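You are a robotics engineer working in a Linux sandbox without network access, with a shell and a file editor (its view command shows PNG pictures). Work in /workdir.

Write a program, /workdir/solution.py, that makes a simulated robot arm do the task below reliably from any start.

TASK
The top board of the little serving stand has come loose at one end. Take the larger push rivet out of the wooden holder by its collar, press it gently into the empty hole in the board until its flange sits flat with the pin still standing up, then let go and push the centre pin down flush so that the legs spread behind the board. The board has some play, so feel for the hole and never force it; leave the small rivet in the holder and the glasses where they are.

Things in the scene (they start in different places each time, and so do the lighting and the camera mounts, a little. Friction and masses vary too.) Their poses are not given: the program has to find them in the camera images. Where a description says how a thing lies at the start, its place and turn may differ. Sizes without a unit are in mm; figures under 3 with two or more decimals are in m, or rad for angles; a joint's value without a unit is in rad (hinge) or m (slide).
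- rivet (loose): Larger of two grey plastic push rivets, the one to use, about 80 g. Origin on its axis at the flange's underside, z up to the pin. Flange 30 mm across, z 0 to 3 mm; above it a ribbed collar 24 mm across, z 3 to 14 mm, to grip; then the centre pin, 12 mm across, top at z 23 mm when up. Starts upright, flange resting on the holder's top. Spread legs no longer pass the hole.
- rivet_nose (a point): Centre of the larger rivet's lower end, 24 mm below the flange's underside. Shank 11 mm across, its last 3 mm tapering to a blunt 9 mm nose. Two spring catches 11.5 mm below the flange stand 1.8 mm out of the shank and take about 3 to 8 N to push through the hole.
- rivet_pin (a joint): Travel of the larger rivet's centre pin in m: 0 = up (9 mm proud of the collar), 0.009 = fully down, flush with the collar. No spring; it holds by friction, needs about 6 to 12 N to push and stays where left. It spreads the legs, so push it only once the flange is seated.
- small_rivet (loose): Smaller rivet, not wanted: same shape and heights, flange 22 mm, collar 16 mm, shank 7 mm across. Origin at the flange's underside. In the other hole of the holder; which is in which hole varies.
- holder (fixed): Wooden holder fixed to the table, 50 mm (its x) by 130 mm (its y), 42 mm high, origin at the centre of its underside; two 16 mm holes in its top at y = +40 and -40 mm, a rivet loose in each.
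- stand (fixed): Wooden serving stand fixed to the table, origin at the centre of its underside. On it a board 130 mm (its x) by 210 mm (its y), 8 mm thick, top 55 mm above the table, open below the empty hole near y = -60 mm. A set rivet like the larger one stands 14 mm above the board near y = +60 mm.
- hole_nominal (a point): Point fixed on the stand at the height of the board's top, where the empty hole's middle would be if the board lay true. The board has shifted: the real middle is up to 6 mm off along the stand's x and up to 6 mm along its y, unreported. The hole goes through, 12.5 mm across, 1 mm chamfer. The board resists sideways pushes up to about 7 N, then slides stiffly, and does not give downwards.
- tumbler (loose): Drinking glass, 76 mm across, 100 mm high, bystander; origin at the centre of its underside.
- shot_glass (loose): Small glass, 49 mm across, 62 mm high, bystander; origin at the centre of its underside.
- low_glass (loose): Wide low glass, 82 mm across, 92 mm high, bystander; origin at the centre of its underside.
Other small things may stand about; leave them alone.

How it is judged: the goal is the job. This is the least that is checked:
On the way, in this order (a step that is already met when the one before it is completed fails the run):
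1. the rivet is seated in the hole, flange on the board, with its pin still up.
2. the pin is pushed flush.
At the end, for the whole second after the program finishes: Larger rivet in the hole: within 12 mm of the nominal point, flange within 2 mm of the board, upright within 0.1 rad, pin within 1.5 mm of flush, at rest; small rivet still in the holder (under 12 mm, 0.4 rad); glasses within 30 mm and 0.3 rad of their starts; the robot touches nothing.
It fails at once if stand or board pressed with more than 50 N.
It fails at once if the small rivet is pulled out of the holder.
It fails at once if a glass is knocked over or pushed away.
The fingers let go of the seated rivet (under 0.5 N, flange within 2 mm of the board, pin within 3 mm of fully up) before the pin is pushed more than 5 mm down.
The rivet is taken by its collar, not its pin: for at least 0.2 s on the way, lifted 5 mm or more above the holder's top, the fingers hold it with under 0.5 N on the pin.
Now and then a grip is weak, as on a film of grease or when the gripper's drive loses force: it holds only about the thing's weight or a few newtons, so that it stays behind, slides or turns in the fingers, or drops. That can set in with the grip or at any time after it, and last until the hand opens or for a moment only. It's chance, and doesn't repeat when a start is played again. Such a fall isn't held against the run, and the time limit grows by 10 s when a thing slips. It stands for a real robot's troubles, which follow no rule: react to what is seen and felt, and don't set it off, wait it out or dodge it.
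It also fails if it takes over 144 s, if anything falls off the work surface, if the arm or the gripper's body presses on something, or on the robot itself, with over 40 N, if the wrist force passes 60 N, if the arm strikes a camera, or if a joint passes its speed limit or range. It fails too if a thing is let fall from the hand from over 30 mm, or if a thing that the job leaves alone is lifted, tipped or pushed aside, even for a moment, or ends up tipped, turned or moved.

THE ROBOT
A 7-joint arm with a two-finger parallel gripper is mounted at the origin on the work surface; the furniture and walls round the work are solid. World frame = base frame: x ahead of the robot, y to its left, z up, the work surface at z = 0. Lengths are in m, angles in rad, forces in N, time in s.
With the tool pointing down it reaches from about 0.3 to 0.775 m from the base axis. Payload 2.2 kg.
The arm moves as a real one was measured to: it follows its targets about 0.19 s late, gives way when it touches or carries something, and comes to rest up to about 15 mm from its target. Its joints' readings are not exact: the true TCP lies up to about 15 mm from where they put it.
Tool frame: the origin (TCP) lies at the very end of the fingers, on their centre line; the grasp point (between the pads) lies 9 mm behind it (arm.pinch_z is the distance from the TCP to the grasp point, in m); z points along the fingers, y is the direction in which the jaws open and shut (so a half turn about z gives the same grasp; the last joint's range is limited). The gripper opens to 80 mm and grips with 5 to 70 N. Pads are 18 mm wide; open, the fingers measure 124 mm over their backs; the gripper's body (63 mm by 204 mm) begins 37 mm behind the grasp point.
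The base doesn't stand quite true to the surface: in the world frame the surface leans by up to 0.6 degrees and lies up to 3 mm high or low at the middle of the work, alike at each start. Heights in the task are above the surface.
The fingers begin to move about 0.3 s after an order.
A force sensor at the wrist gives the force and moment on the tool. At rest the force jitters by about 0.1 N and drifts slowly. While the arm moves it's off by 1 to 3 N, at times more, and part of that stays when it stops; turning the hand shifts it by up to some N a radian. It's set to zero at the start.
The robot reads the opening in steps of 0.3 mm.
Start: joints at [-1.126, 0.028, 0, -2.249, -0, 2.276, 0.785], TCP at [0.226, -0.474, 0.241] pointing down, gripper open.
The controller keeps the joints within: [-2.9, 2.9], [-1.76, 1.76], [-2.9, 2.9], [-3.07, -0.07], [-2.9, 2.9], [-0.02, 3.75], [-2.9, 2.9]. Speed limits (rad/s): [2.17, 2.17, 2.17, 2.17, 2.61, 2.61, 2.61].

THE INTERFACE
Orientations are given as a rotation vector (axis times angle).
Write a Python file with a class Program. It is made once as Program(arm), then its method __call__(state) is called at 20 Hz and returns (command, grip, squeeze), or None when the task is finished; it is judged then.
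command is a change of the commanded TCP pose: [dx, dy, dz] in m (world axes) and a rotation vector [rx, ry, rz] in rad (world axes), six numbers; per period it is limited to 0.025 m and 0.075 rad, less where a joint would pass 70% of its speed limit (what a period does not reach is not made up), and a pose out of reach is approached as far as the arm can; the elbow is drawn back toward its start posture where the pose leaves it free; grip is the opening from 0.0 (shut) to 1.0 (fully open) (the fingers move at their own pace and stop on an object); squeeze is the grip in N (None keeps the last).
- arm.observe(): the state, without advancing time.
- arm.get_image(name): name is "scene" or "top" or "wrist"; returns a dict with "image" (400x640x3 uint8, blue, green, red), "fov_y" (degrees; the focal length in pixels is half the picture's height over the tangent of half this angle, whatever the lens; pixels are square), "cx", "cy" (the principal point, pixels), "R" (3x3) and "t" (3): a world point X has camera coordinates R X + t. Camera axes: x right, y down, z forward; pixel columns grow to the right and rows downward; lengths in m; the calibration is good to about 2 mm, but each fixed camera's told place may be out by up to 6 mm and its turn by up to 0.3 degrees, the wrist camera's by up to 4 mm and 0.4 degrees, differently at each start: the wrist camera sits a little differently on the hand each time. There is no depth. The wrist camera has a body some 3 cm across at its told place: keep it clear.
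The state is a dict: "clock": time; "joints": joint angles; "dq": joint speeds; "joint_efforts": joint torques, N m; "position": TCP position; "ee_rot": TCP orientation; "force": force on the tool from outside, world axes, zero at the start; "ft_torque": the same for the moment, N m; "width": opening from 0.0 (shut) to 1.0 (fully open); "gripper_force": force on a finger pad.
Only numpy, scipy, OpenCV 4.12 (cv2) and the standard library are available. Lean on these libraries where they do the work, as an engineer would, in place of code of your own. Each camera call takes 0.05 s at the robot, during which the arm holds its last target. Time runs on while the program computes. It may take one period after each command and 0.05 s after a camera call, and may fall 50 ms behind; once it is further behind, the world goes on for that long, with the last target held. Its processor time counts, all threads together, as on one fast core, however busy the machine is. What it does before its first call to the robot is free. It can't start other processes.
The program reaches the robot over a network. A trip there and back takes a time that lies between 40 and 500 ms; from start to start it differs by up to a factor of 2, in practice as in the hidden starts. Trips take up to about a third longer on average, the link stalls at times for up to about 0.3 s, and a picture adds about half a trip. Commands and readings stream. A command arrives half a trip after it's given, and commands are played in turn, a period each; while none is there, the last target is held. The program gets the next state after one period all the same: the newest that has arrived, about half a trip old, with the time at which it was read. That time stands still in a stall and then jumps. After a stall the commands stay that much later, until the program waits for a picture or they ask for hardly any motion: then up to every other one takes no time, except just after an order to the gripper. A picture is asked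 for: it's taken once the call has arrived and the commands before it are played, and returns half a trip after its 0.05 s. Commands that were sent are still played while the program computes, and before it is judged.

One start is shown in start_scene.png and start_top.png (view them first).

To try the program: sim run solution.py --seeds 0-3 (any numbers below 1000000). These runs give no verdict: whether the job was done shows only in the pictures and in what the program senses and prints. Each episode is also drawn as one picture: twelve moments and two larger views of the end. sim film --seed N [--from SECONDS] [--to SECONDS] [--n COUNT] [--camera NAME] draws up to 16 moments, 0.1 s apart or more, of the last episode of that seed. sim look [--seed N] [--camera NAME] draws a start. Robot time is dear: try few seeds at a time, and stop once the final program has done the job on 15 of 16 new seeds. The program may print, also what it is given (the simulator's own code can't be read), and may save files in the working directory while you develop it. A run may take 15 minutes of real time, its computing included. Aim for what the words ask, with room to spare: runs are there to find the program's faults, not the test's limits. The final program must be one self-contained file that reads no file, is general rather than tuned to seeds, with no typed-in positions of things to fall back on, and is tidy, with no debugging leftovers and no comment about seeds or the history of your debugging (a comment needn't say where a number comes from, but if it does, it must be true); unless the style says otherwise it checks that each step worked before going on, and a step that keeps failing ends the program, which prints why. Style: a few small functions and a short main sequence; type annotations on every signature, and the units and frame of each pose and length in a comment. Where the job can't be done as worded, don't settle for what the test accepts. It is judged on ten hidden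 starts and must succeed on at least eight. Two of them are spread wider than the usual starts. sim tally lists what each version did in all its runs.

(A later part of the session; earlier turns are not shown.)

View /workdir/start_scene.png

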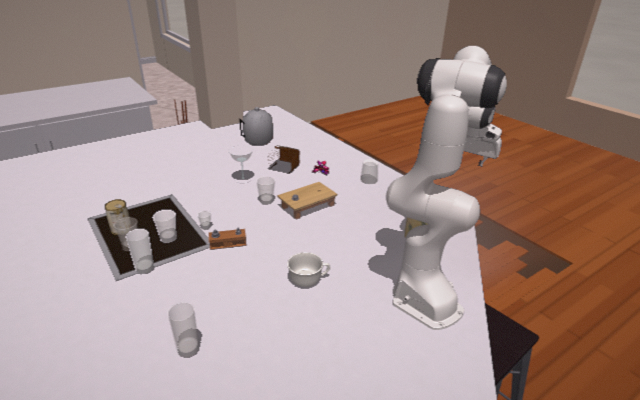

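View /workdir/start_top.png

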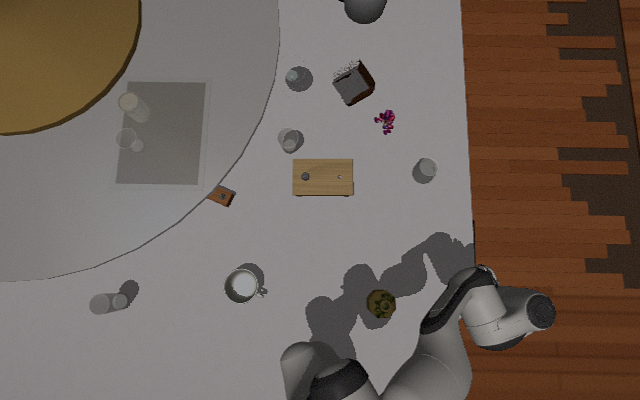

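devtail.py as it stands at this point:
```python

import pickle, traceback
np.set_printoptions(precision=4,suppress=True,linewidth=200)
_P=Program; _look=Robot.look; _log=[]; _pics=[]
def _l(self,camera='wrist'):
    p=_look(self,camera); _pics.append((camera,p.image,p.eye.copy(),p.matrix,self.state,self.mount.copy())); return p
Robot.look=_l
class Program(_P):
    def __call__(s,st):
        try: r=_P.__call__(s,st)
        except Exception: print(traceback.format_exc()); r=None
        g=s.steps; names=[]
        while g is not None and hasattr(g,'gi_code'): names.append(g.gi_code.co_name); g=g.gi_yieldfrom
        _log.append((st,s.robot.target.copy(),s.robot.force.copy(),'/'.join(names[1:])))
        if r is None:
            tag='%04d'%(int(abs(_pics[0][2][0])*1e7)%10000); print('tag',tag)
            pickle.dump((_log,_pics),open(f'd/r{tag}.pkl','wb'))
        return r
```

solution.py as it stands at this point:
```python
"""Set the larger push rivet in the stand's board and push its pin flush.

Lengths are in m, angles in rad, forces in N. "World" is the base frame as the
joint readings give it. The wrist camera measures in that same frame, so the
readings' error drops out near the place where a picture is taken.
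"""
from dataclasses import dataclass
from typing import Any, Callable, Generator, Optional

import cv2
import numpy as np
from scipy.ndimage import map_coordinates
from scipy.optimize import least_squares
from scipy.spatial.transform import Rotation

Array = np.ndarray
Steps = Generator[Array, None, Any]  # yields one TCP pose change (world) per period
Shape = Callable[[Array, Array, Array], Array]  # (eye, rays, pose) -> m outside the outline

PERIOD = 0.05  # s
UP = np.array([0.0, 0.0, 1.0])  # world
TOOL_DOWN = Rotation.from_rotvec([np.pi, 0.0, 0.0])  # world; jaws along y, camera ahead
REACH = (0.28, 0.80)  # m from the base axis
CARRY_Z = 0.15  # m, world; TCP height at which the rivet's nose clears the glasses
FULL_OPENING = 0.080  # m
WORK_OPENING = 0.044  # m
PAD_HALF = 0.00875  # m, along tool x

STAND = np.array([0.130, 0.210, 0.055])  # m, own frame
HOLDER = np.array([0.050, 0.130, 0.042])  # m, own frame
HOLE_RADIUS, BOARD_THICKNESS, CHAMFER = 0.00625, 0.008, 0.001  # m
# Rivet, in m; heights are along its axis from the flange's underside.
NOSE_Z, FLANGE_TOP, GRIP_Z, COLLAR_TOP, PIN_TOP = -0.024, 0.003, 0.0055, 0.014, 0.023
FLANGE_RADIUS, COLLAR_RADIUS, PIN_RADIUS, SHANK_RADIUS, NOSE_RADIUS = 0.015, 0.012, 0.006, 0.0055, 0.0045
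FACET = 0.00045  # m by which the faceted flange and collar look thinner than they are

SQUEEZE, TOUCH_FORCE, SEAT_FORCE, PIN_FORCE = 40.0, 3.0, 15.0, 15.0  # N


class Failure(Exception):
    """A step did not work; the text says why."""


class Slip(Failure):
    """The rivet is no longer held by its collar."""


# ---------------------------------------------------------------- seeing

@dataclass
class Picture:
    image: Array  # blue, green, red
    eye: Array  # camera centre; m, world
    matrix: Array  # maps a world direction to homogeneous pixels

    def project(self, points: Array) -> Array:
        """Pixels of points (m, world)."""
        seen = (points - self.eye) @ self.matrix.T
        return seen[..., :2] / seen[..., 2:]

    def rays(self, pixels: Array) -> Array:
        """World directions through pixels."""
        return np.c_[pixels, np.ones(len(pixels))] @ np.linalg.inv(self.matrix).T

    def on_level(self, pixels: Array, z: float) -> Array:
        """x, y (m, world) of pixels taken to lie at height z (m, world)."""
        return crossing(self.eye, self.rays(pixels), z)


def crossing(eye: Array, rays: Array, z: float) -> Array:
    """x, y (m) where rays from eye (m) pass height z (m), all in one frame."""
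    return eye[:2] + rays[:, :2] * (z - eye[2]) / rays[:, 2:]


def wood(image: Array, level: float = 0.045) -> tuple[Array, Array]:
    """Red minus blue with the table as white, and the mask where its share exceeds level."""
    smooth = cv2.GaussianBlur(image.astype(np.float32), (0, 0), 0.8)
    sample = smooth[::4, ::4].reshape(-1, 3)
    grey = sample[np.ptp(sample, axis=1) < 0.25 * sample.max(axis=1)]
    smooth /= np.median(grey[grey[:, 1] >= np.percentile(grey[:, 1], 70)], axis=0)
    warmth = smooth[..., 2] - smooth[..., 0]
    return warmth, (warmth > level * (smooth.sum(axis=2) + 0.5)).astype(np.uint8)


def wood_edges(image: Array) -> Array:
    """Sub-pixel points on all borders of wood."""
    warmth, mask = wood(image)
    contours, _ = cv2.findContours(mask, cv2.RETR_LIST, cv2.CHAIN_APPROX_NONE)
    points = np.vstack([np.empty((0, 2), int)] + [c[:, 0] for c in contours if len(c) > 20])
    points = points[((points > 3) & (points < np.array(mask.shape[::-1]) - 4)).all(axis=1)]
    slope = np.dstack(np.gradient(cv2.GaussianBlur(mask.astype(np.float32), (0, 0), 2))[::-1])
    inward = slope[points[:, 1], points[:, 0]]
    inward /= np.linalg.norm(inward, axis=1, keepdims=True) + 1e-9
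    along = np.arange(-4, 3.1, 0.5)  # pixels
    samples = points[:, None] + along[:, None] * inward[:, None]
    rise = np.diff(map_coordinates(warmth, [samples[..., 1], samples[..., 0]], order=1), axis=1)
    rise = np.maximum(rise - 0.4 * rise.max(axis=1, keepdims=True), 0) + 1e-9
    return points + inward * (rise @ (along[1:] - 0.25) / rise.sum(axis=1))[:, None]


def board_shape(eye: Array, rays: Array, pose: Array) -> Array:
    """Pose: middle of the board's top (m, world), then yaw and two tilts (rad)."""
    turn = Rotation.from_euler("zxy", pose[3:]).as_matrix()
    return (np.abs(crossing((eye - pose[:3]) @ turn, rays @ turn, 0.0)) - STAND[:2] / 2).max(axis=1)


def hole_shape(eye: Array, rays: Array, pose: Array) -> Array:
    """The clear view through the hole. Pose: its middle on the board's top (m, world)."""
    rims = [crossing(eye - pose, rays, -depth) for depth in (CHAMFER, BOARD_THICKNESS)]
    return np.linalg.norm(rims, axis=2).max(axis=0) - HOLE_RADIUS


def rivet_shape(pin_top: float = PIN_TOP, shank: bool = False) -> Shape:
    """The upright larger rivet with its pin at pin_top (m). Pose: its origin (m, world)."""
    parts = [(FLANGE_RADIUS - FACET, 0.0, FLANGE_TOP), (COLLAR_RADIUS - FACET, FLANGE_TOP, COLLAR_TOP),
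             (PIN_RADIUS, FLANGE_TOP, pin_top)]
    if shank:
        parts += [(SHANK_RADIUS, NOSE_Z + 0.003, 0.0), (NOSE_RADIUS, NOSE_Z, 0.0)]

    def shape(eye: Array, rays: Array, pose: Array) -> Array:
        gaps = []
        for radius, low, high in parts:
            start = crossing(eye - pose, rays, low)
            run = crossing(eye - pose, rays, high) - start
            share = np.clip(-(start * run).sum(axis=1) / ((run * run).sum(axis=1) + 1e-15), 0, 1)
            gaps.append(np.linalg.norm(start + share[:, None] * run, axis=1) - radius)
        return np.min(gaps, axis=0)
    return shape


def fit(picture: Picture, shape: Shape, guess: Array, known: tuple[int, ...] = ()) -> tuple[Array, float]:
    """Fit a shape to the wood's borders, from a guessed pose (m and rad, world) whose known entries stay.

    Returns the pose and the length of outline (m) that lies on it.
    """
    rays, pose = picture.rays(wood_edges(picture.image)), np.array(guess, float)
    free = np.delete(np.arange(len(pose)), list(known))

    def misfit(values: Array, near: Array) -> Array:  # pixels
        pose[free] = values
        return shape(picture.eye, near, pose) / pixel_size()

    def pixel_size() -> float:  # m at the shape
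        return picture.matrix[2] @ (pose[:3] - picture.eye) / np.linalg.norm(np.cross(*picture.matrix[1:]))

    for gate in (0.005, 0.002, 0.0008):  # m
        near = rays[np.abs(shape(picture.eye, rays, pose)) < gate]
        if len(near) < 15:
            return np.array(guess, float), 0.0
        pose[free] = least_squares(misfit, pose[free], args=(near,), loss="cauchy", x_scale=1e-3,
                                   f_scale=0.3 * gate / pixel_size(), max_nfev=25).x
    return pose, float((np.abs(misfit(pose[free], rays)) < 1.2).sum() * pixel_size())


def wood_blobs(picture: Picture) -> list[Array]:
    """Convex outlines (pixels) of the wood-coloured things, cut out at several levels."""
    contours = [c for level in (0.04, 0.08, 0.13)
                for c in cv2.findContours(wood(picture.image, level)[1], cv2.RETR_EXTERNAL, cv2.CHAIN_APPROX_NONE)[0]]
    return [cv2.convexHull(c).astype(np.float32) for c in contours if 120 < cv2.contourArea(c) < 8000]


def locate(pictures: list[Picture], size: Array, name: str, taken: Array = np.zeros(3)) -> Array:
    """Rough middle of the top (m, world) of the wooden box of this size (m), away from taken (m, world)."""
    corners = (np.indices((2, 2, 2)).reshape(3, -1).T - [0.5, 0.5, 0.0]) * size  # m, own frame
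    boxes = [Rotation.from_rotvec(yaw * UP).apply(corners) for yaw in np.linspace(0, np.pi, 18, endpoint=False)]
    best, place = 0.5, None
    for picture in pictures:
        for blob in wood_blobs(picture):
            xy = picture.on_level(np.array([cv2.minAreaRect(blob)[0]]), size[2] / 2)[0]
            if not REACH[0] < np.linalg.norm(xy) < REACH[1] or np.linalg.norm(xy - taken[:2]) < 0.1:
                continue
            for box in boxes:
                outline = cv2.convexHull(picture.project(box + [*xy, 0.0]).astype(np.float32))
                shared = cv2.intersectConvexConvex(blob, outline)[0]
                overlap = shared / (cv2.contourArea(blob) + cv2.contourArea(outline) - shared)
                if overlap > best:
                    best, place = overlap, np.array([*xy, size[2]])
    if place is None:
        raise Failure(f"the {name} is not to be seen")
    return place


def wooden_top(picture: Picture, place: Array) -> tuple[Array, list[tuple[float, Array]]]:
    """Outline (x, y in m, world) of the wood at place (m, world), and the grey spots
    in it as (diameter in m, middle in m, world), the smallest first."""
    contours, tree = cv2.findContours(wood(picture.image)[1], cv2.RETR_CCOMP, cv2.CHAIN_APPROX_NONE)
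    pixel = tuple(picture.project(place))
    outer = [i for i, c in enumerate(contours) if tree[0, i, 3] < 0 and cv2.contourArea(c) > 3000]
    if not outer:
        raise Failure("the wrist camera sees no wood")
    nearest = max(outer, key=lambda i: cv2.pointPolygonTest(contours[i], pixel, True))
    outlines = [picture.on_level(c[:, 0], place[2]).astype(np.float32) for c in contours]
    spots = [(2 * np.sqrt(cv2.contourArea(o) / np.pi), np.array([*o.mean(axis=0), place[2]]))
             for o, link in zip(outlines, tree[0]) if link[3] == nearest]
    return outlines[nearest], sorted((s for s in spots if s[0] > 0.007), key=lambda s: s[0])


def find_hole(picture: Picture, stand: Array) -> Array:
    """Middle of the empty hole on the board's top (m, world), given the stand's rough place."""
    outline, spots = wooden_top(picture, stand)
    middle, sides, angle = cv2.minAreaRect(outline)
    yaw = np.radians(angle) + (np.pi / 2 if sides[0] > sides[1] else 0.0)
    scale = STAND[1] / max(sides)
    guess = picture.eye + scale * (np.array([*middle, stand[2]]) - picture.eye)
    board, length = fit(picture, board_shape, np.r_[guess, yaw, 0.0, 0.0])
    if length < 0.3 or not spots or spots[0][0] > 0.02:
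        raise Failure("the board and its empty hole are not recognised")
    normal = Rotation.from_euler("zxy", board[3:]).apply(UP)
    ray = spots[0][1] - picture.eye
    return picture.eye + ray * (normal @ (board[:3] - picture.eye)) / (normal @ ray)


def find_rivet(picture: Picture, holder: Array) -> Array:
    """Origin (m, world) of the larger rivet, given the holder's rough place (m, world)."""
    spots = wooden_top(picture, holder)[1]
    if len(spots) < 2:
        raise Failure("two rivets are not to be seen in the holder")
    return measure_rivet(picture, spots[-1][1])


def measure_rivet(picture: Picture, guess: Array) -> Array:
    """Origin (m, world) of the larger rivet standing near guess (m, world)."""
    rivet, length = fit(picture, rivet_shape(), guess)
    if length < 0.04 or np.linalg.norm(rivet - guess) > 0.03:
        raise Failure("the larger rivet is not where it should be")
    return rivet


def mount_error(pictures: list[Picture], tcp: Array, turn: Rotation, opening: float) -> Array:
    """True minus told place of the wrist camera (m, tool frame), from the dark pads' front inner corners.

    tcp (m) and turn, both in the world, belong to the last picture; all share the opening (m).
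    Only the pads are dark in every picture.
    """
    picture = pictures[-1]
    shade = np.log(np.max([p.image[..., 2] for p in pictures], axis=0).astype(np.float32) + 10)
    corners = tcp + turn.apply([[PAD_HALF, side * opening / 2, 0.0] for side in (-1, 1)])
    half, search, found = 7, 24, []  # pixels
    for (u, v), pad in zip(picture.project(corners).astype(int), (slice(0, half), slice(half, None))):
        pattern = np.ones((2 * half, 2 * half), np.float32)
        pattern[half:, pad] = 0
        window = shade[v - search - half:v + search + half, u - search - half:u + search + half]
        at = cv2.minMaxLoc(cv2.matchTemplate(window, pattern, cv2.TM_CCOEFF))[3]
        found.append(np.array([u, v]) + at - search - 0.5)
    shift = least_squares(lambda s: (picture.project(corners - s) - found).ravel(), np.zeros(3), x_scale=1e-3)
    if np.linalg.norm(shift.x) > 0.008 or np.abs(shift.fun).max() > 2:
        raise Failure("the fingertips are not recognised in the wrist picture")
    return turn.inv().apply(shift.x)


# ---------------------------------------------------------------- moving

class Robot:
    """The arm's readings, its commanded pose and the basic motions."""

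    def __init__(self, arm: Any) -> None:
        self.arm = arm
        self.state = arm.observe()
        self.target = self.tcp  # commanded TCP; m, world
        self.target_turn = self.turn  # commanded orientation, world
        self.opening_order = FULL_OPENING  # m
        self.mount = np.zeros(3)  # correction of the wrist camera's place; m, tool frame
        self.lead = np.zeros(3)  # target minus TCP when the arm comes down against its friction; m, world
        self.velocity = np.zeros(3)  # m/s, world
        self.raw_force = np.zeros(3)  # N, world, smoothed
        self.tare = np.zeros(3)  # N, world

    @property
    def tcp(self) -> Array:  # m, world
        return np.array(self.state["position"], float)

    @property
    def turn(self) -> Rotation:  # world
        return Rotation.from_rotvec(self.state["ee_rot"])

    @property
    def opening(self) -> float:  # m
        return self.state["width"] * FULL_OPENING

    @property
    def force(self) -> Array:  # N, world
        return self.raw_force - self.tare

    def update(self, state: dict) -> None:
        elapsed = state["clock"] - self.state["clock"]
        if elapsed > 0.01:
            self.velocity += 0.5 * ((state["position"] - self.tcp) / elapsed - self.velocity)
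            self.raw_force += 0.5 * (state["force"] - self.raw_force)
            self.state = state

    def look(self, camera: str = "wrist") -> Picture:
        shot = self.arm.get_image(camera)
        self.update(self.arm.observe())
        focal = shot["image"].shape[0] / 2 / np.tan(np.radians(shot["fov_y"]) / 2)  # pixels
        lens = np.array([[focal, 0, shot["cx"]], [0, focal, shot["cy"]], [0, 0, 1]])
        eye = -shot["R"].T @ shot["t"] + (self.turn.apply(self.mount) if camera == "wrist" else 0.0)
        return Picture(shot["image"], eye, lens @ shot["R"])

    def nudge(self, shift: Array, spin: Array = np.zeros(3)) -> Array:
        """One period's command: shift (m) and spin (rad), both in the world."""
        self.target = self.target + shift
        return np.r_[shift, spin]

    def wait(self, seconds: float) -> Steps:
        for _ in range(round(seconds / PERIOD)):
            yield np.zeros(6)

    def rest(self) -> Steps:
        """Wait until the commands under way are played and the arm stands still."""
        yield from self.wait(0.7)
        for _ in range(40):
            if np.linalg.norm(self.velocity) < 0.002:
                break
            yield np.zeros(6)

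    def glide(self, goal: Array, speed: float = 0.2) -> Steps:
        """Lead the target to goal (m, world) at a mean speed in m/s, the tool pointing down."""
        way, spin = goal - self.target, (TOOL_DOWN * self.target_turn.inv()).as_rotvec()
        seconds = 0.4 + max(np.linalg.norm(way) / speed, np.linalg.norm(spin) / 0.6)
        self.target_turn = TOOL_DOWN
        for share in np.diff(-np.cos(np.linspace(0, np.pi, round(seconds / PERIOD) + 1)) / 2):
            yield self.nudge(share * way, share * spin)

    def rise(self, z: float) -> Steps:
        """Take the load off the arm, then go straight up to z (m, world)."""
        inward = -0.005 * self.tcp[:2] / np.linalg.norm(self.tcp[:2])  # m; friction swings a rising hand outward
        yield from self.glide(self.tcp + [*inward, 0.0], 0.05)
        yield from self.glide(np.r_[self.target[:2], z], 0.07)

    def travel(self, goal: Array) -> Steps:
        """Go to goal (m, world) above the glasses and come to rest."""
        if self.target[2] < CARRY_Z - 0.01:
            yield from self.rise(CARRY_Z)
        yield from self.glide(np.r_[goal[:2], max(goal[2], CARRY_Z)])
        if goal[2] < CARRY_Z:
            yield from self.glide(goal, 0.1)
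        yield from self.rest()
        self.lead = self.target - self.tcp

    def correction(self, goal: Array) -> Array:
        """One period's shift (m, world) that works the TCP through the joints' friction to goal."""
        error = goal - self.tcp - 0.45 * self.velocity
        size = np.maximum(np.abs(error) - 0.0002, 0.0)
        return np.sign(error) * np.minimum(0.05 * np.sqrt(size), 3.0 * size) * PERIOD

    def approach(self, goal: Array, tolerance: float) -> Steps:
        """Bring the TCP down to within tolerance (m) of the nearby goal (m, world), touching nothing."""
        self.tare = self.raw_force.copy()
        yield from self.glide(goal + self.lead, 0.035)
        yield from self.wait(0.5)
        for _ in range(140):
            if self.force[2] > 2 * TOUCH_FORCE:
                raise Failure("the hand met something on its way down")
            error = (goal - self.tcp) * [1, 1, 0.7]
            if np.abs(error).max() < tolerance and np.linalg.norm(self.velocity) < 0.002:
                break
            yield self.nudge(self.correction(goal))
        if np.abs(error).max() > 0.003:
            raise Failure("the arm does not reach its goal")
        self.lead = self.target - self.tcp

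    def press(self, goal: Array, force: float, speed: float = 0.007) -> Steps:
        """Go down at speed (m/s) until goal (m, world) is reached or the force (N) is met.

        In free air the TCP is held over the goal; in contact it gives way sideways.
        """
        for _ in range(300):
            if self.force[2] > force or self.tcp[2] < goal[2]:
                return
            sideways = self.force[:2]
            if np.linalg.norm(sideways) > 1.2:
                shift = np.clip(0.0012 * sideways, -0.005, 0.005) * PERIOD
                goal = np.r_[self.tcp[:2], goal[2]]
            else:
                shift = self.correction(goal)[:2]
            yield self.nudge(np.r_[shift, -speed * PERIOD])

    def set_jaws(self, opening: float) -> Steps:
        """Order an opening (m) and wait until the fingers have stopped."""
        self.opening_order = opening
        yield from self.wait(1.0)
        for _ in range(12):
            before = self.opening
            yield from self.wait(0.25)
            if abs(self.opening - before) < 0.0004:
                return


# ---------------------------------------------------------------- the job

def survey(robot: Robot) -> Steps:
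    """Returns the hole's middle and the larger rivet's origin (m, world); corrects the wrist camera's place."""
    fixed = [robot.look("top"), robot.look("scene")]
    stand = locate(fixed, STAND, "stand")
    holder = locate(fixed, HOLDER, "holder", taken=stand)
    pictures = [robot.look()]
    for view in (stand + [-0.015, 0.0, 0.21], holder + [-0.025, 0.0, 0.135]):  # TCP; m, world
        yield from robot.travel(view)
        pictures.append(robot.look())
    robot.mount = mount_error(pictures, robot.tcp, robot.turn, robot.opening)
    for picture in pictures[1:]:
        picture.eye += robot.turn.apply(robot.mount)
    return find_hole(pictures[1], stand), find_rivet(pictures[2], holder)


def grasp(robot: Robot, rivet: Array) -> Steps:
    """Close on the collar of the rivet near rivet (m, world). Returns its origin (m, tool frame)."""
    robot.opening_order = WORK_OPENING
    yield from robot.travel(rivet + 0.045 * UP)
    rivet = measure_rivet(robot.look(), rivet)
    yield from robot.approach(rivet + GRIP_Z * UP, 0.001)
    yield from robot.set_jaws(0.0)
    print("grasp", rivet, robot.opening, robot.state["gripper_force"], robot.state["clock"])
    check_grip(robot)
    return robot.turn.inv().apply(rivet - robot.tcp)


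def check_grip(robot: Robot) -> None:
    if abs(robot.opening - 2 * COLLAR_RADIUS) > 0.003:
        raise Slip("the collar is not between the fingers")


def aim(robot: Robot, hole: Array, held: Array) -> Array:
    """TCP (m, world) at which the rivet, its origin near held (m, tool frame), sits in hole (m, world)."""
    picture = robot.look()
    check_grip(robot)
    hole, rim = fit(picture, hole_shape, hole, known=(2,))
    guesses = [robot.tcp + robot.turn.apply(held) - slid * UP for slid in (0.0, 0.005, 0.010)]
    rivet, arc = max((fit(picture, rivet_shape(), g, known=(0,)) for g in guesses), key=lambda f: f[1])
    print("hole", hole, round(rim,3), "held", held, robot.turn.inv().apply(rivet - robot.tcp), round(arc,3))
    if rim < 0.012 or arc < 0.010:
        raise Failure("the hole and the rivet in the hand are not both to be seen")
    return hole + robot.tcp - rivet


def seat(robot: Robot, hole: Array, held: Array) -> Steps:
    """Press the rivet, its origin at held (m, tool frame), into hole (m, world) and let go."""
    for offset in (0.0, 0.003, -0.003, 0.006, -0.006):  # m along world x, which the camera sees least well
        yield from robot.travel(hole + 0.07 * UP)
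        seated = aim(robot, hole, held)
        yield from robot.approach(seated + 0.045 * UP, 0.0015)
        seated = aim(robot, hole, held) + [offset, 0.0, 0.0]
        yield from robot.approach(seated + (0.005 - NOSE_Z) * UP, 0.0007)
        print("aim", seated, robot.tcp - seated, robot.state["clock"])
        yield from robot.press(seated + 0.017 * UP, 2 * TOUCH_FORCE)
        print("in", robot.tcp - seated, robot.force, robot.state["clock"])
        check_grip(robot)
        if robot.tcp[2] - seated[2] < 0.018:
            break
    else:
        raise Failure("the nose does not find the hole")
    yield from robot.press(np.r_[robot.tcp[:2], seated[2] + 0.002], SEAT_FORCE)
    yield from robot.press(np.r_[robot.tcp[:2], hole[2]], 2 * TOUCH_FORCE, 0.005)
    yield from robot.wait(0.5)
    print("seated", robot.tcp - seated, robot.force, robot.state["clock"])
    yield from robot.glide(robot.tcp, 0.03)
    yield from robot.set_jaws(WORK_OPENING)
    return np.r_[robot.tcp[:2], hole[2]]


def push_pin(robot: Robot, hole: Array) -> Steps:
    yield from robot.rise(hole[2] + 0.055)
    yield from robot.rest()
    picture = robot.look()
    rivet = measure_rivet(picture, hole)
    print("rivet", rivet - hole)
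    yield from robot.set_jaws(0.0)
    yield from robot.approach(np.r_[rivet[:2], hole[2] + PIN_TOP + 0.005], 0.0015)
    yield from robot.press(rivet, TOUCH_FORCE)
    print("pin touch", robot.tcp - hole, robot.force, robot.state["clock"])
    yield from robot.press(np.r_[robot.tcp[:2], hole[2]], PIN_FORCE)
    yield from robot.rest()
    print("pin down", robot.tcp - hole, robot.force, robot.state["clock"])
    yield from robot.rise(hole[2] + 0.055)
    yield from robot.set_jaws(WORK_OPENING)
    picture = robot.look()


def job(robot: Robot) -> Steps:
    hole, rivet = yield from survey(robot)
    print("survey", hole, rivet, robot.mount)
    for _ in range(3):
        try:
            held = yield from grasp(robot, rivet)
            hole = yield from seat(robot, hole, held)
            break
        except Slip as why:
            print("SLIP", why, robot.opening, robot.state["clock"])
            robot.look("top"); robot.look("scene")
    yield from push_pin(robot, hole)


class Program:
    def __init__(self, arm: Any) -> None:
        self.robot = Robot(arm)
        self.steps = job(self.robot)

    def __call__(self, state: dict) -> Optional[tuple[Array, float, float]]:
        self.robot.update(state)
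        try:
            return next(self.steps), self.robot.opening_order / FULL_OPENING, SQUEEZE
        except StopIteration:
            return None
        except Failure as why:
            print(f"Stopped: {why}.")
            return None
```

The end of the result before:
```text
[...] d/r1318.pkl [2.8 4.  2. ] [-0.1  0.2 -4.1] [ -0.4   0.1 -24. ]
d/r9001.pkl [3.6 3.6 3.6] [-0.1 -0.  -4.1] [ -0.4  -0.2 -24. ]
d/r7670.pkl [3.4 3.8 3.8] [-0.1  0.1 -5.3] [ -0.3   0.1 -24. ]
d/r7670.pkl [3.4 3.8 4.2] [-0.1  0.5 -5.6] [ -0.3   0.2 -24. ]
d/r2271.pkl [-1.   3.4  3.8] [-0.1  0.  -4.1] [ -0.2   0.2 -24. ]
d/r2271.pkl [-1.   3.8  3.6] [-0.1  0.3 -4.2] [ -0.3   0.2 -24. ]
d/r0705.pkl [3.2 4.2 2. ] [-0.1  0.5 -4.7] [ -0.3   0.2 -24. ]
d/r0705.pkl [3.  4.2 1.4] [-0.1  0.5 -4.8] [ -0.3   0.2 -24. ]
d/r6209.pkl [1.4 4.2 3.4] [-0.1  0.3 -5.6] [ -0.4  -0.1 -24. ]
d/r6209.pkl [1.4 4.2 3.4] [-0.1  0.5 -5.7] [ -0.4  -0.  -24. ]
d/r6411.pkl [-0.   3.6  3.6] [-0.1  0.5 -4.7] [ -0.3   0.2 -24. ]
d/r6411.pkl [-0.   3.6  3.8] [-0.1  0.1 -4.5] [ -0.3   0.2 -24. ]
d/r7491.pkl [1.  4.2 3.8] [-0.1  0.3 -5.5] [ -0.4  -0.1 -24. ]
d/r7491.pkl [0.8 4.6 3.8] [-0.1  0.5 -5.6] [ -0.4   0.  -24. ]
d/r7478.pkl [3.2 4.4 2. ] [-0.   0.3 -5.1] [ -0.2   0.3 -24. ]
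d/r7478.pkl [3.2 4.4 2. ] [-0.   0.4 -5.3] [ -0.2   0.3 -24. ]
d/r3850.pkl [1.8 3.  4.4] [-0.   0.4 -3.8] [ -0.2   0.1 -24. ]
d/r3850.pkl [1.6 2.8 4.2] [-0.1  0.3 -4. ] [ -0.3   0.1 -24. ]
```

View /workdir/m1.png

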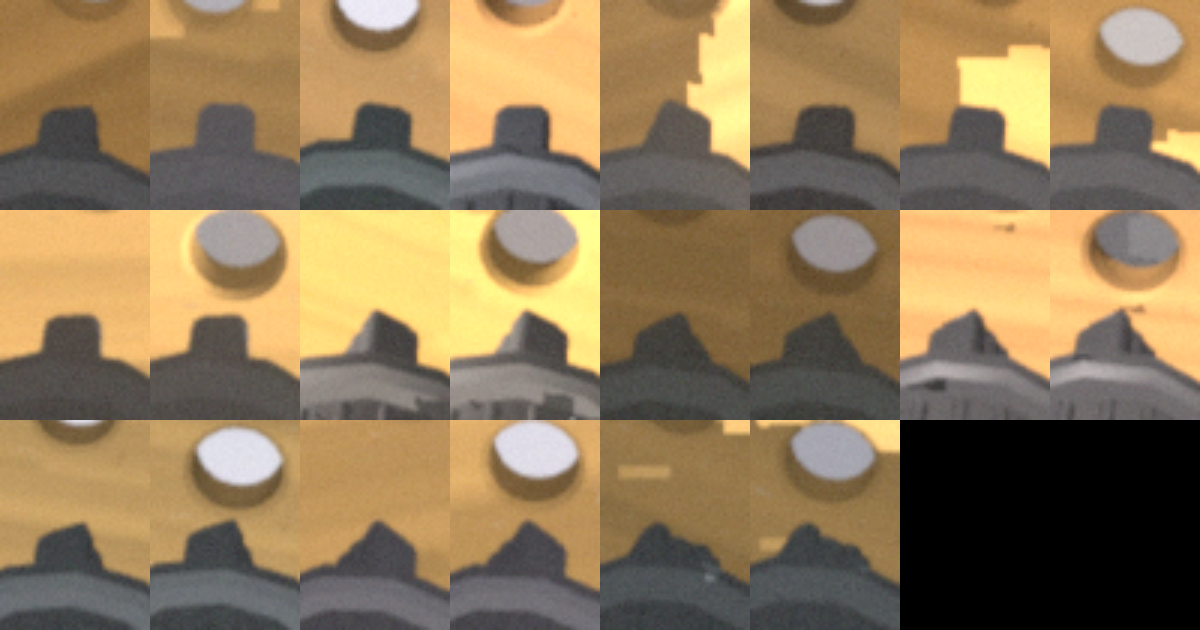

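```bash
cd /workdir; python3 - <<'E'
s=open('solution.py').read()
def rep(a,b):
    global s
    assert s.count(a)==1,a
    s=s.replace(a,b)
def between(a,b,new):
    global s
    s=s[:s.index(a)]+new+s[s.index(b):]
between("HOLE_RADIUS, BOARD","class Failure",'''HOLE_RADIUS, BOARD_THICKNESS, CHAMFER = 0.00625, 0.008, 0.001  # m
HOLE_OFFSET = 0.060  # m from the board's middle, along its length
# Rivet, in m; heights are along its axis from the flange's underside.
NOSE_Z, FLANGE_TOP, GRIP_Z, COLLAR_TOP, PIN_TOP = -0.024, 0.003, 0.0055, 0.014, 0.023
FLANGE_RADIUS, COLLAR_RADIUS, PIN_RADIUS, NOSE_RADIUS = 0.015, 0.012, 0.006, 0.0045
FACET = 0.00045  # m by which the faceted rivet looks thinner than it is

SQUEEZE, TOUCH_FORCE, SEAT_FORCE, PIN_FORCE = 40.0, 3.0, 15.0, 15.0  # N


''')
between("class Slip","# ---------------------------------------------------------------- seeing","")
between("def rivet_shape","def fit(",'''def rivet_shape(eye: Array, rays: Array, pose: Array) -> Array:
    """Flange, collar and pin of the upright larger rivet. Pose: its origin (m, world)."""
    gaps = []
    for radius, top in ((FLANGE_RADIUS - FACET, FLANGE_TOP), (COLLAR_RADIUS - FACET, COLLAR_TOP), (PIN_RADIUS, PIN_TOP)):
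        start = crossing(eye - pose, rays, 0.0)
        run = crossing(eye - pose, rays, top) - start
        share = np.clip(-(start * run).sum(axis=1) / ((run * run).sum(axis=1) + 1e-15), 0, 1)
        gaps.append(np.linalg.norm(start + share[:, None] * run, axis=1) - radius)
    return np.min(gaps, axis=0)


''')
between("def find_hole","def mount_error",'''def find_board(picture: Picture, outline: Array, z: float) -> Array:
    """The board's pose (m and rad, world) from the wood's outline at height z (m, world)."""
    corner, margin = outline.min(axis=0) - 0.01, 0.045  # m; eroding by the margin sheds whatever adjoins it
    sheet = cv2.fillPoly(np.zeros((700, 700), np.uint8), [((outline - corner) * 1000).astype(np.int32)], 1)
    core = np.argwhere(cv2.distanceTransform(sheet, cv2.DIST_L2, 5) > margin * 1000)[:, ::-1] / 1000 + corner
    if len(core) < 1000:
        raise Failure("the wood under the camera is too small for the board")
    middle, sides, angle = cv2.minAreaRect(core.astype(np.float32))
    yaw = np.radians(angle) + (np.pi / 2 if sides[0] > sides[1] else 0.0)
    guess = picture.eye + (np.array([*middle, z]) - picture.eye) * STAND[1] / (max(sides) + 2 * margin)
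    board, length = fit(picture, board_shape, np.r_[guess, yaw, 0.0, 0.0])
    if length < 0.3 or np.abs(board[4:]).max() > 0.08:
        raise Failure("the board's edges are not recognised")
    return board


def find_hole(picture: Picture, stand: Array) -> Array:
    """Middle of the empty hole on the board's top (m, world), given the stand's rough place (m, world)."""
    outline, spots = wooden_top(picture, stand)
    board = find_board(picture, outline, stand[2])
    turn = Rotation.from_euler("zxy", board[3:]).as_matrix()
    for diameter, middle in spots:
        x, y = crossing((picture.eye - board[:3]) @ turn, np.array([middle - picture.eye]) @ turn, 0.0)[0]
        if diameter < 0.02 and np.hypot(x, abs(y) - HOLE_OFFSET) < 0.015:
            return board[:3] + turn @ [x, y, 0.0]
    raise Failure("no empty hole is to be seen in the board")


def find_rivet(picture: Picture, holder: Array) -> Array:
    """Origin (m, world) of the larger rivet, given the holder's rough place (m, world)."""
    spots = [middle for _, middle in wooden_top(picture, holder)[1] if np.linalg.norm(middle - holder) < 0.075]
    rivet = standing_rivet(picture, spots[-1]) if len(spots) >= 2 else None
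    if rivet is None:
        raise Failure("the two rivets are not recognised in the holder")
    return rivet


def standing_rivet(picture: Picture, place: Array) -> Optional[Array]:
    """Origin (m, world) of the larger rivet if it stands at, or on its catches above, place (m, world)."""
    rivet, length = max((fit(picture, rivet_shape, place + up * UP) for up in (0.0, 0.011)), key=lambda f: f[1])
    return rivet if length > 0.045 and np.linalg.norm(rivet - place) < 0.025 else None


def held_nose(picture: Picture, guess: Array) -> Array:
    """The nose (m, world) of the held rivet, whose origin was gripped at guess (m, world).

    The flange's front shows how far the rivet has slid, the nose peeping out under it how far it has swung.
    """
    fits = [fit(picture, rivet_shape, guess - slid * UP, known=(0,)) for slid in np.arange(0, 0.02, 0.006)]
    rivet, length = max(fits, key=lambda f: f[1])
    if length < 0.012:
        raise Failure("the rivet is not recognised between the fingers")
    ahead, aside = np.meshgrid(np.arange(-0.004, 0.016, 0.0002), np.linspace(-0.002, 0.002, 3))  # m, world
    lanes = picture.project(rivet + np.dstack([ahead, aside, np.full_like(ahead, NOSE_Z)])).round().astype(int)
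    front = ahead[0, wood(picture.image)[1][lanes[..., 1], lanes[..., 0]].argmax(axis=1).max()]
    return rivet + [front - (NOSE_RADIUS - FACET), 0.0, NOSE_Z]


''')
rep("7, 24, []","7, 30, []"); rep("shift.x) > 0.008","shift.x) > 0.010")
rep('''        """Go to goal (m, world) above the glasses and come to rest."""
        if self.target[2] < CARRY_Z - 0.01:
            yield from self.rise(CARRY_Z)
        yield from self.glide(np.r_[goal[:2], max(goal[2], CARRY_Z)])
        if goal[2] < CARRY_Z:
            yield from self.glide(goal, 0.1)
''','''        """Go to goal (m, world), over the glasses if it is far, and come to rest."""
        far = np.linalg.norm(goal[:2] - self.tcp[:2]) > 0.02
        height = max(goal[2], CARRY_Z) if far else goal[2] + 0.015  # m, world
        if self.tcp[2] < min(height, CARRY_Z) - 0.015:
            yield from self.rise(height)
        yield from self.glide(np.r_[goal[:2], height])
        if goal[2] < height:
            yield from self.glide(goal, 0.1)
''')
rep('''        yield from self.glide(goal + self.lead, 0.035)
        yield from self.wait(0.5)
''','''        yield from self.glide(goal + self.lead, 0.035)
        yield from self.wait(0.6)
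''')
rep('''            raise Failure("the arm does not reach its goal")
        self.lead = self.target - self.tcp
''','''            raise Failure("the arm does not reach its goal")
        self.lead, self.tare = self.target - self.tcp, self.raw_force.copy()
''')
between("    def set_jaws(","# ---------------------------------------------------------------- the job",'''    def set_jaws(self, opening: float) -> Steps:
        """Order an opening (m) and wait until the fingers have moved and stopped."""
        self.opening_order, start = opening, self.opening
        for _ in range(10):
            before, clock = self.opening, self.state["clock"]
            yield from self.wait(0.3)
            moved = abs(self.opening - start) > 0.002 and self.state["clock"] - clock > 0.15
            if abs(self.opening - opening) < 0.001 or (moved and abs(self.opening - before) < 0.0004):
                return


''')
between("def survey(","class Program",'''def retry(step: Callable[[int], Steps], tries: int) -> Steps:
    """Run step(number of the try) until it works, and return its result."""
    for number in range(tries - 1):
        try:
            return (yield from step(number))
        except Failure as why:
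            print(f"Trying again: {why}.")
    return (yield from step(tries - 1))


def survey(robot: Robot, stand: Array, holder: Array, extra: float) -> Steps:
    """From the rough places (m, world), looking from extra (m) higher up, return the hole's
    middle and the larger rivet's origin (m, world). Corrects the wrist camera's place."""
    robot.mount = np.zeros(3)
    pictures = [robot.look()]
    for view in (stand + [-0.010, 0.0, 0.215], holder + [-0.010, 0.0, 0.14]):  # TCP; m, world
        yield from robot.travel(view + extra * UP)
        pictures.append(robot.look())
    robot.mount = mount_error(pictures, robot.tcp, robot.turn, robot.opening)
    for picture in pictures[1:]:
        picture.eye += robot.turn.apply(robot.mount)
    return find_hole(pictures[1], stand), find_rivet(pictures[2], holder)


def look_for_rivet(robot: Robot, places: list[Array]) -> Steps:
    """Hover over the places (m, world), nearest first. Returns the standing rivet's origin (m, world)."""
    for place in sorted(places, key=lambda p: np.linalg.norm(p - robot.tcp)):
        yield from robot.travel(place + 0.05 * UP)
        rivet = standing_rivet(robot.look(), place)
        if rivet is not None:
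            return rivet
    raise Failure("the rivet stands neither in the holder nor in the board")


def on_collar(robot: Robot) -> bool:
    return abs(robot.opening - 2 * COLLAR_RADIUS) < 0.003


def check_held(robot: Robot) -> None:
    if robot.opening < PIN_RADIUS:
        raise Failure("the rivet has slipped out of the fingers")


def grasp(robot: Robot, rivet: Array) -> Steps:
    """Close on the collar of the rivet at rivet (m, world). Returns its origin (m, tool frame)."""
    yield from robot.approach(rivet + GRIP_Z * UP, 0.001)
    yield from robot.set_jaws(0.0)
    if not on_collar(robot):
        raise Failure("the fingers did not close on the collar")
    return robot.turn.inv().apply(rivet - robot.tcp)


def sight_hole(picture: Picture, hole: Array) -> Array:
    """The hole's middle (m, world) as seen from close by."""
    hole, length = fit(picture, hole_shape, hole, known=(2,))
    if length < 0.012:
        raise Failure("the hole is not recognised from close by")
    return hole


def enter(robot: Robot, hole: Array, held: Array) -> Steps:
    """Put the nose of the rivet, gripped with its origin at held (m, tool frame), into
    hole (m, world). Returns the TCP's height (m, world) when the flange will be down."""
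    for offset in (0.0, -0.003, 0.003, -0.006):  # m along world x, which the camera sees least well
        check_held(robot)
        yield from robot.travel(hole + 0.07 * UP)
        picture = robot.look()
        check_held(robot)
        to_tcp = robot.tcp - held_nose(picture, robot.tcp + robot.turn.apply(held))  # m, world
        hole = sight_hole(picture, hole)
        yield from robot.approach(hole + to_tcp + 0.021 * UP, 0.0015)
        hole = sight_hole(robot.look(), hole)
        mouth = hole + to_tcp + [offset, 0.0, 0.0]  # TCP with the nose at the hole's mouth; m, world
        yield from robot.approach(mouth + 0.005 * UP, 0.0007)
        yield from robot.press(mouth - 0.007 * UP, 2 * TOUCH_FORCE)
        if robot.tcp[2] < mouth[2] - 0.006:
            return mouth[2] + NOSE_Z
    raise Failure("the nose does not find the hole")


def seat(robot: Robot, rivet: Array, hole: Array) -> Steps:
    """Take the rivet standing at rivet (m, world) and press it home in hole (m, world)."""
    held = yield from grasp(robot, rivet)
    seated = hole[2] + held[2]  # TCP height; m, world
    if np.linalg.norm(rivet[:2] - hole[:2]) > FLANGE_RADIUS:
        yield from robot.rise(CARRY_Z)
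        seated = yield from enter(robot, hole, held)
    if not on_collar(robot):
        raise Failure("the collar has slipped out of the fingers")
    yield from robot.press(np.r_[robot.tcp[:2], seated + 0.002], SEAT_FORCE)
    yield from robot.press(np.r_[robot.tcp[:2], hole[2]], 2 * TOUCH_FORCE, 0.005)
    yield from robot.wait(0.5)


def let_go(robot: Robot, places: list[Array]) -> Steps:
    """Open the hand; whatever it still holds is first set down at the nearest place (m, world)."""
    place = min(places, key=lambda p: np.linalg.norm(p - robot.tcp))
    if robot.opening_order == 0.0 and robot.opening > PIN_RADIUS and robot.tcp[2] > place[2] + 0.02:
        yield from robot.press(place, TOUCH_FORCE, 0.01)
    yield from robot.glide(robot.tcp, 0.03)
    yield from robot.set_jaws(WORK_OPENING)


def push_pin(robot: Robot, rivet: Array) -> Steps:
    """With shut fingertips, push in the pin of the rivet seated at rivet (m, world)."""
    yield from robot.set_jaws(0.0)
    yield from robot.approach(rivet + (PIN_TOP + 0.005) * UP, 0.0015)
    yield from robot.press(rivet, TOUCH_FORCE)
    touch = robot.tcp[2] - rivet[2]  # m above the board
    if touch > PIN_TOP + 0.002:
        raise Failure("the pin stands too high for a seated rivet")
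    flush = max(touch - (PIN_TOP - COLLAR_TOP) + 0.0005, COLLAR_TOP - 0.001)  # m above the board, at most
    for force in (PIN_FORCE, 1.6 * PIN_FORCE):
        yield from robot.press(np.r_[robot.tcp[:2], rivet[2]], force)
        yield from robot.rest()
        if robot.tcp[2] - rivet[2] < flush:
            return
    raise Failure("the pin does not go down flush")


def set_rivet(robot: Robot, socket: Array, hole: Array) -> Steps:
    """One try at the job, from wherever the rivet stands: its socket in the holder or the hole (m, world)."""
    if robot.opening_order == 0.0:
        yield from let_go(robot, [socket, hole])
    robot.opening_order = WORK_OPENING
    rivet = yield from look_for_rivet(robot, [socket, hole])
    yield from seat(robot, rivet, hole)
    yield from let_go(robot, [hole])
    rivet = yield from look_for_rivet(robot, [np.r_[robot.tcp[:2], hole[2]]])
    if rivet[2] > hole[2] + 0.003:
        raise Failure("the flange is not down on the board")
    yield from push_pin(robot, np.r_[rivet[:2], hole[2]])


def job(robot: Robot) -> Steps:
    pictures = [robot.look("top"), robot.look("scene")]
    stand = locate(pictures, STAND, "stand")
    holder = locate(pictures, HOLDER, "holder", taken=stand)
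    hole, socket = yield from retry(lambda number: survey(robot, stand, holder, 0.04 * number), 3)
    yield from retry(lambda number: set_rivet(robot, socket, hole), 4)
    yield from robot.rise(CARRY_Z)
    yield from robot.rest()
    print("Done: the rivet is seated and its pin is flush.")


''')
open('solution.py','w').write(s)
E
cat > devtail.py <<'E'

import pickle, traceback
np.set_printoptions(precision=4,suppress=True,linewidth=200)
_P=Program; _look=Robot.look; _log=[]; _pics=[]
def _l(self,camera='wrist'):
    p=_look(self,camera); _pics.append((camera,p.image,p.eye.copy(),p.matrix,self.state,self.mount.copy())); return p
Robot.look=_l
_press=Robot.press
def _p(self,goal,force,speed=.007):
    yield from _press(self,goal,force,speed)
    print('  press t=%.1f'%self.state['clock'],((self.tcp-goal)*1e3).round(1),self.force.round(1),'w %.1f'%(self.opening*1e3))
Robot.press=_p
_hn=held_nose
def held_nose(p,g):
    r=_hn(p,g); print('  nose-guess',((r-g)*1e3).round(1)); return r
FAULT=None
class Program(_P):
    def __call__(s,st):
        try: r=_P.__call__(s,st)
        except Exception: print(traceback.format_exc()); r=None
        g=s.steps; names=[]
        while g is not None and hasattr(g,'gi_code'): names.append(g.gi_code.co_name); g=g.gi_yieldfrom
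        n='/'.join(names[3:])
        if FAULT and r is not None: r=FAULT(s.robot,n,r)
        _log.append((st,s.robot.target.copy(),s.robot.force.copy(),n))
        if r is None:
            s.robot.look()
            tag='%04d'%(int(abs(_pics[0][2][0])*1e7)%10000); print('tag',tag)
            pickle.dump((_log,_pics),open(f'd/r{tag}.pkl','wb'))
        return r
E
cat > run.sh <<'E'
cat solution.py devtail.py $2 > dev.py; sim run dev.py --seeds $1 | grep -v -e drawn -e printed:
E
cat > t8.py <<'E'
import pickle,cv2,numpy as np,glob,os,time,solution as S
np.set_printoptions(precision=1,suppress=True)
for f in sorted(glob.glob('d/r*.pkl'),key=os.path.getmtime):
    log,pics=pickle.load(open(f,'rb')); P=[S.Picture(*p[1:4]) for p in pics]
    st=S.locate(P[:2],S.STAND,''); ho=S.locate(P[:2],S.HOLDER,'',st)
    i=3 if pics[2][4]['position'][1]<-.45 else 2
    h=S.find_hole(P[i],st); r=S.find_rivet(P[i+1],ho); t=time.time()
    o=[S.held_nose(P[j],p[4]['position']-[0,0,.005])-p[4]['position'] for j,p in enumerate(pics) if abs(p[4]['width']*80-23)<1][0]
    print(f,h*1e3,r*1e3,np.linalg.norm(r-ho).round(3),o*1e3,round(time.time()-t,2),S.standing_rivet(P[i],h),(S.standing_rivet(P[-2],h)-h)*1e3)
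E
python3 t8.py
```

```text
d/r7616.pkl [ 620.1 -169.8   58.7] [558.7 237.5  45.7] 0.028 [ -0.2  -0.2 -27.8] 0.19 None [ 1.8  0.1 -3.1]
d/r0831.pkl [496.5 -39.8  58.9] [418.7 375.5  45.9] 0.046 [ -0.    0.1 -27. ] 0.23 None [-1.7  6.2 -5.2]
d/r7511.pkl [ 499.6 -227.2   58.3] [603.7 135.2  44.8] 0.039 [ -0.    0.2 -29.5] 0.24 None [-0.7  3.1 -5.5]
d/r3042.pkl [ 584.  -200.5   56.6] [579.2 365.1  47. ] 0.038 [ -0.2  -0.1 -28.3] 0.18 None [ 3.   5.7 -2.7]
d/r1318.pkl [ 707.  -137.9   60.3] [520.7 344.5  46.2] 0.028 [ -0.    0.2 -27.9] 0.14 None [ 1.1  4.2 -3.7]
d/r9001.pkl [550.7 -51.4  59.7] [488.7 186.3  43.8] 0.048 [ -0.4  -0.  -28. ] 0.2 None [-1.1  0.5 -5.4]
d/r7670.pkl [ 570.9 -177.8   55.2] [456.2 162.1  42.3] 0.034 [ -0.2   0.1 -29.2] 0.29 None [ 1.8  1.2 -0.9]
d/r2271.pkl [ 611.6 -256.6   59.3] [598.3 227.   49. ] 0.042 [ -0.4  -0.  -28.2] 0.31 None [ 0.9  3.8 -3.9]
d/r0705.pkl [ 634.3 -185.3   61.7] [507.6 225.8  49.2] 0.039 [  0.1   0.5 -28.6] 0.28 None [ 0.3  5.  -6.4]
d/r6209.pkl [ 464.1 -144.6   58.3] [655.3 260.8  49.1] 0.034 [  0.1   0.3 -29.5] 0.46 None [ 2.7  3.5 -5.2]
d/r6411.pkl [ 605.3 -213.6   58. ] [438.2 187.3  46.7] 0.044 [ -0.4   0.4 -28.6] 0.45 None [ 0.7  0.9 -3.1]
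d/r7491.pkl [ 486.3 -122.9   58.2] [583.8 360.6  50.1] 0.055 [  0.1   0.3 -29.3] 0.29 None [-0.6  2.9 -5.3]
d/r7478.pkl [ 493.7 -315.3   56.5] [619.4 269.8  48. ] 0.039 [  0.4   0.3 -29. ] 0.28 None [ 5.3  1.9 -3.5]
d/r3850.pkl [ 696.2 -106.2   57.8] [478.7 362.4  44.3] 0.02 [  0.3   0.4 -27.7] 0.27 None [-4.6  3.5 -1.7]
```

```bash
cd /workdir; python3 - <<'E'
s=open('solution.py').read()
def rep(a,b):
    global s
    assert s.count(a)==1,a
    s=s.replace(a,b)
def between(a,b,new):
    global s
    s=s[:s.index(a)]+new+s[s.index(b):]
between("class Failure","# ---------------------------------------------------------------- seeing",'''class Failure(Exception):
    """The job cannot go on; the text says why."""


class Miss(Failure):
    """A step did not work and may be repeated."""


class Slip(Failure):
    """The rivet is not where it should be: let go, find it and take it anew."""


''')
for m in ("the wrist camera sees","the wood under","the board's edges","no empty hole","the two rivets","the rivet is not recognised","the fingertips are","the hand met","the arm does not","the rivet stands neither","the hole is not recognised"):
    rep('Failure("'+m,'Miss("'+m)
for m in ("the rivet has slipped","the fingers did not close"):
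    rep('Failure("'+m,'Slip("'+m)
rep("goal[:2] - self.tcp[:2]) > 0.02","goal[:2] - self.target[:2]) > 0.03")
rep("if self.tcp[2] < min(height","if self.target[2] < min(height")
rep('''        In free air the TCP is held over the goal; in contact it gives way sideways.
        """
        for _ in range(300):
            if self.force[2] > force or self.tcp[2] < goal[2]:
''','''        In free air the TCP is held over the goal; in contact it gives way sideways.
        Stops early if the fingers lose what they hold.
        """
        opening = self.opening
        for _ in range(300):
            if self.force[2] > force or self.tcp[2] < goal[2] or self.opening < opening - 0.005:
''')
between("def retry(","def survey(",'''def retry(step: Callable[[int], Steps], tries: int, setbacks: tuple[type, ...] = (Miss,)) -> Steps:
    """Run step(number of the try) until it works, and return its result."""
    for number in range(tries):
        try:
            return (yield from step(number))
        except setbacks as why:
            print(f"Try {number + 1} of {tries}: {why}.")
            reason = str(why)
    raise Failure(reason)


''')
rep("    if robot.opening < PIN_RADIUS:\n","    if robot.opening < PIN_RADIUS:  # not even the pin is between the fingers\n")
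between("def enter(","def push_pin(",'''def enter(robot: Robot, hole: Array, held: Array, offset: float) -> Steps:
    """Put the rivet's nose into hole (m, world), aiming offset (m) further along world x.

    held is the rivet's origin as gripped (m, tool frame). Returns the TCP's height
    (m, world) at which the flange will be down.
    """
    check_held(robot)
    yield from robot.travel(hole + 0.07 * UP)
    picture = robot.look()
    check_held(robot)
    to_tcp = robot.tcp - held_nose(picture, robot.tcp + robot.turn.apply(held))  # m, world
    hole = sight_hole(picture, hole)
    yield from robot.approach(hole + to_tcp + 0.021 * UP, 0.0015)
    picture = robot.look()
    check_held(robot)
    mouth = sight_hole(picture, hole) + to_tcp + [offset, 0.0, 0.0]  # TCP with the nose at the hole; m, world
    yield from robot.approach(mouth + 0.005 * UP, 0.0007)
    check_held(robot)
    yield from robot.press(mouth - 0.007 * UP, 2 * TOUCH_FORCE if on_collar(robot) else TOUCH_FORCE)
    check_held(robot)
    if robot.tcp[2] > mouth[2] - 0.006:
        raise Miss("the nose met the board beside the hole")
    return mouth[2] + NOSE_Z


def seat(robot: Robot, rivet: Array, hole: Array) -> Steps:
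    """Take the rivet standing at rivet (m, world) and press it home in hole (m, world)."""
    held = yield from grasp(robot, rivet)
    seated = hole[2] + held[2]  # TCP height; m, world
    if np.linalg.norm(rivet[:2] - hole[:2]) > FLANGE_RADIUS:
        yield from robot.rise(CARRY_Z)
        yield from robot.rest()
        seated = yield from retry(lambda number: enter(robot, hole, held, SEARCH[number]), len(SEARCH))
    if not on_collar(robot):
        raise Slip("the collar has slipped out of the fingers")
    yield from robot.press(np.r_[robot.tcp[:2], seated + 0.002], SEAT_FORCE)
    if on_collar(robot):
        yield from robot.press(np.r_[robot.tcp[:2], hole[2]], 2 * TOUCH_FORCE, 0.005)


def let_go(robot: Robot) -> Steps:
    """Take the load off the arm and open the fingers."""
    yield from robot.rest()
    yield from robot.glide(robot.tcp, 0.03)
    yield from robot.set_jaws(WORK_OPENING)


''')
rep('Failure("the pin stands','Slip("the pin stands')
rep('Failure("the flange is not','Slip("the flange is not')
rep("let_go(robot, [socket, hole])","let_go(robot)"); rep("let_go(robot, [hole])","let_go(robot)")
rep("set_rivet(robot, socket, hole), 4)","set_rivet(robot, socket, hole), 4, (Miss, Slip))")
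rep("15.0, 15.0  # N\n","15.0, 15.0  # N\nSEARCH = (0.0, -0.003, 0.003, -0.006)  # m along world x, which the camera sees least well; one for each try\n")
open('solution.py','w').write(s)
E
cat > f_behind.py <<'E'

_c={'n':0}
def FAULT(rb,n,r):   # jaws loosen at the first lift, then shut again: rivet stays behind
    if n.startswith('seat/rise') and _c['n']<75:
        _c['n']+=1
        if _c['n']<32: return r[0],.36,r[2]
    return r
E
cat > f_pin.py <<'E'

_g=grasp; _c={'n':0}
def grasp(robot,rivet):   # first grasp ends up on the pin
    _c['n']+=1
    if _c['n']>1: return (yield from _g(robot,rivet))
    yield from robot.approach(rivet+.0175*UP,.001); yield from robot.set_jaws(0.)
    return robot.turn.inv().apply(rivet-robot.tcp)-[0,0,.012]
E
cat > f_turn.py <<'E'

_g=grasp; _c={'n':0}
def grasp(robot,rivet):   # first grasp: slid by 3 mm and turned by 0.15 rad
    global TOOL_DOWN
    _c['n']+=1
    if _c['n']>1: return (yield from _g(robot,rivet))
    T=TOOL_DOWN; TOOL_DOWN=Rotation.from_rotvec([0,.15,0])*T
    yield from _g(robot,rivet+.003*UP); 
    yield from robot.rise(.10); TOOL_DOWN=T; yield from robot.rest()
    return np.array([0,0,.0055])
E
cat > f_miss.py <<'E'

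SEARCH=(.005,)+SEARCH[:3]
E
bash run.sh 40 f_behind.py; bash run.sh 41 f_pin.py; bash run.sh 42 f_turn.py; bash run.sh 43 f_miss.py
```

```text
seed 40: ran (75.57 s, 0.42 s of it while the program computed)
  peaks (forces smoothed over 0.04 s; joint_speed as a share of its limit): {'wrist_N': 17.99, 'joint_speed': 0.22}
    Try 1 of 4: the rivet has slipped out of the fingers.
      nose-guess [ -0.4   1.  -24.2]
      press t=49.0 [-0.   0.3 -0.3] [-0.2  0.4  0. ] w 23.1
      press t=52.4 [ 1.6  0.7 -0.2] [-0.   1.1  4.2] w 23.4
      press t=52.6 [-1.3  0.   2.6] [-0.8  1.5  6.5] w 23.4
      press t=65.8 [-1.5  0.7 22.7] [-1.1  0.7  3.2] w 0.5
      press t=69.3 [ 0.4  0.5 13.3] [-5.3  2.6 15.3] w 0.5
    Done: the rivet is seated and its pin is flush.
    tag 8050
1 run
seed 41: ran (82.83 s, 0.65 s of it while the program computed)
  peaks (forces smoothed over 0.04 s; joint_speed as a share of its limit): {'wrist_N': 19.15, 'joint_speed': 0.2}
      nose-guess [  0.1   0.3 -34.7]
      press t=37.7 [-0.2  0.5 -0.2] [0.  0.3 0.3] w 10.1
    Try 1 of 4: the collar has slipped out of the fingers.
      press t=54.5 [ 0.2  0.6 -0.3] [0.5 0.3 0.6] w 22.9
      press t=56.0 [0.5 0.3 3.6] [-1.2  0.7  6.1] w 22.9
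      press t=72.5 [-0.3 -0.2 21.9] [-0.9  0.5  3.1] w 0.5
      press t=76.0 [ 0.4  0.5 12.5] [-4.7  2.1 15.2] w 0.5
    Done: the rivet is seated and its pin is flush.
    tag 3603
1 run
seed 42: ran (85.68 s, 0.86 s of it while the program computed)
  peaks (forces smoothed over 0.04 s; joint_speed as a share of its limit): {'wrist_N': 8.86, 'joint_speed': 0.19}
      nose-guess [  2.3   0.1 -25.2]
      press t=39.5 [ 0.5 -0.2  4.4] [-1.9  0.5  6.1] w 22.6
    Try 1 of 4: the nose met the board beside the hole.
      nose-guess [  3.1   0.2 -25.2]
      press t=58.5 [-1.4  0.4  5.1] [-1.4  0.7  6. ] w 22.6
    Try 2 of 4: the nose met the board beside the hole.
      nose-guess [  3.6   0.2 -25.2]
      press t=71.4 [ 0.3 -0.   4.6] [-2.1  0.6  6.3] w 22.6
    Try 3 of 4: the nose met the board beside the hole.
      nose-guess [  3.6   0.2 -25.2]
      press t=83.4 [ 0.6 -0.4  5.1] [-1.1  1.2  6.1] w 22.6
    Try 4 of 4: the nose met the board beside the hole.
    Stopped: the nose met the board beside the hole.
    tag 9826
1 run
seed 43: ran (85.04 s, 0.7 s of it while the program computed)
  peaks (forces smoothed over 0.04 s; joint_speed as a share of its limit): {'wrist_N': 18.37, 'joint_speed': 0.21}
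      nose-guess [ -0.    0.8 -22.8]
      press t=40.6 [ 1.2 -0.3  6.4] [-1.3  0.7  6.1] w 22.6
    Try 1 of 4: the nose met the board beside the hole.
      nose-guess [  0.3   0.6 -22.6]
      press t=56.0 [-0.2  0.4 -0.1] [0.1 0.2 0.1] w 22.6
      press t=58.6 [ 0.1  0.7 -0. ] [0.4 0.2 1. ] w 22.6
      press t=60.2 [ 0.5 -0.2  3.8] [-1.1  1.6  6.1] w 22.6
      press t=75.0 [ 0.1 -0.2 21.8] [-1.   0.8  3.2] w 0.5
      press t=78.2 [ 0.   0.5 12.5] [-4.8  2.5 15.1] w 0.5
    Done: the rivet is seated and its pin is flush.
    tag 3443
1 run
```

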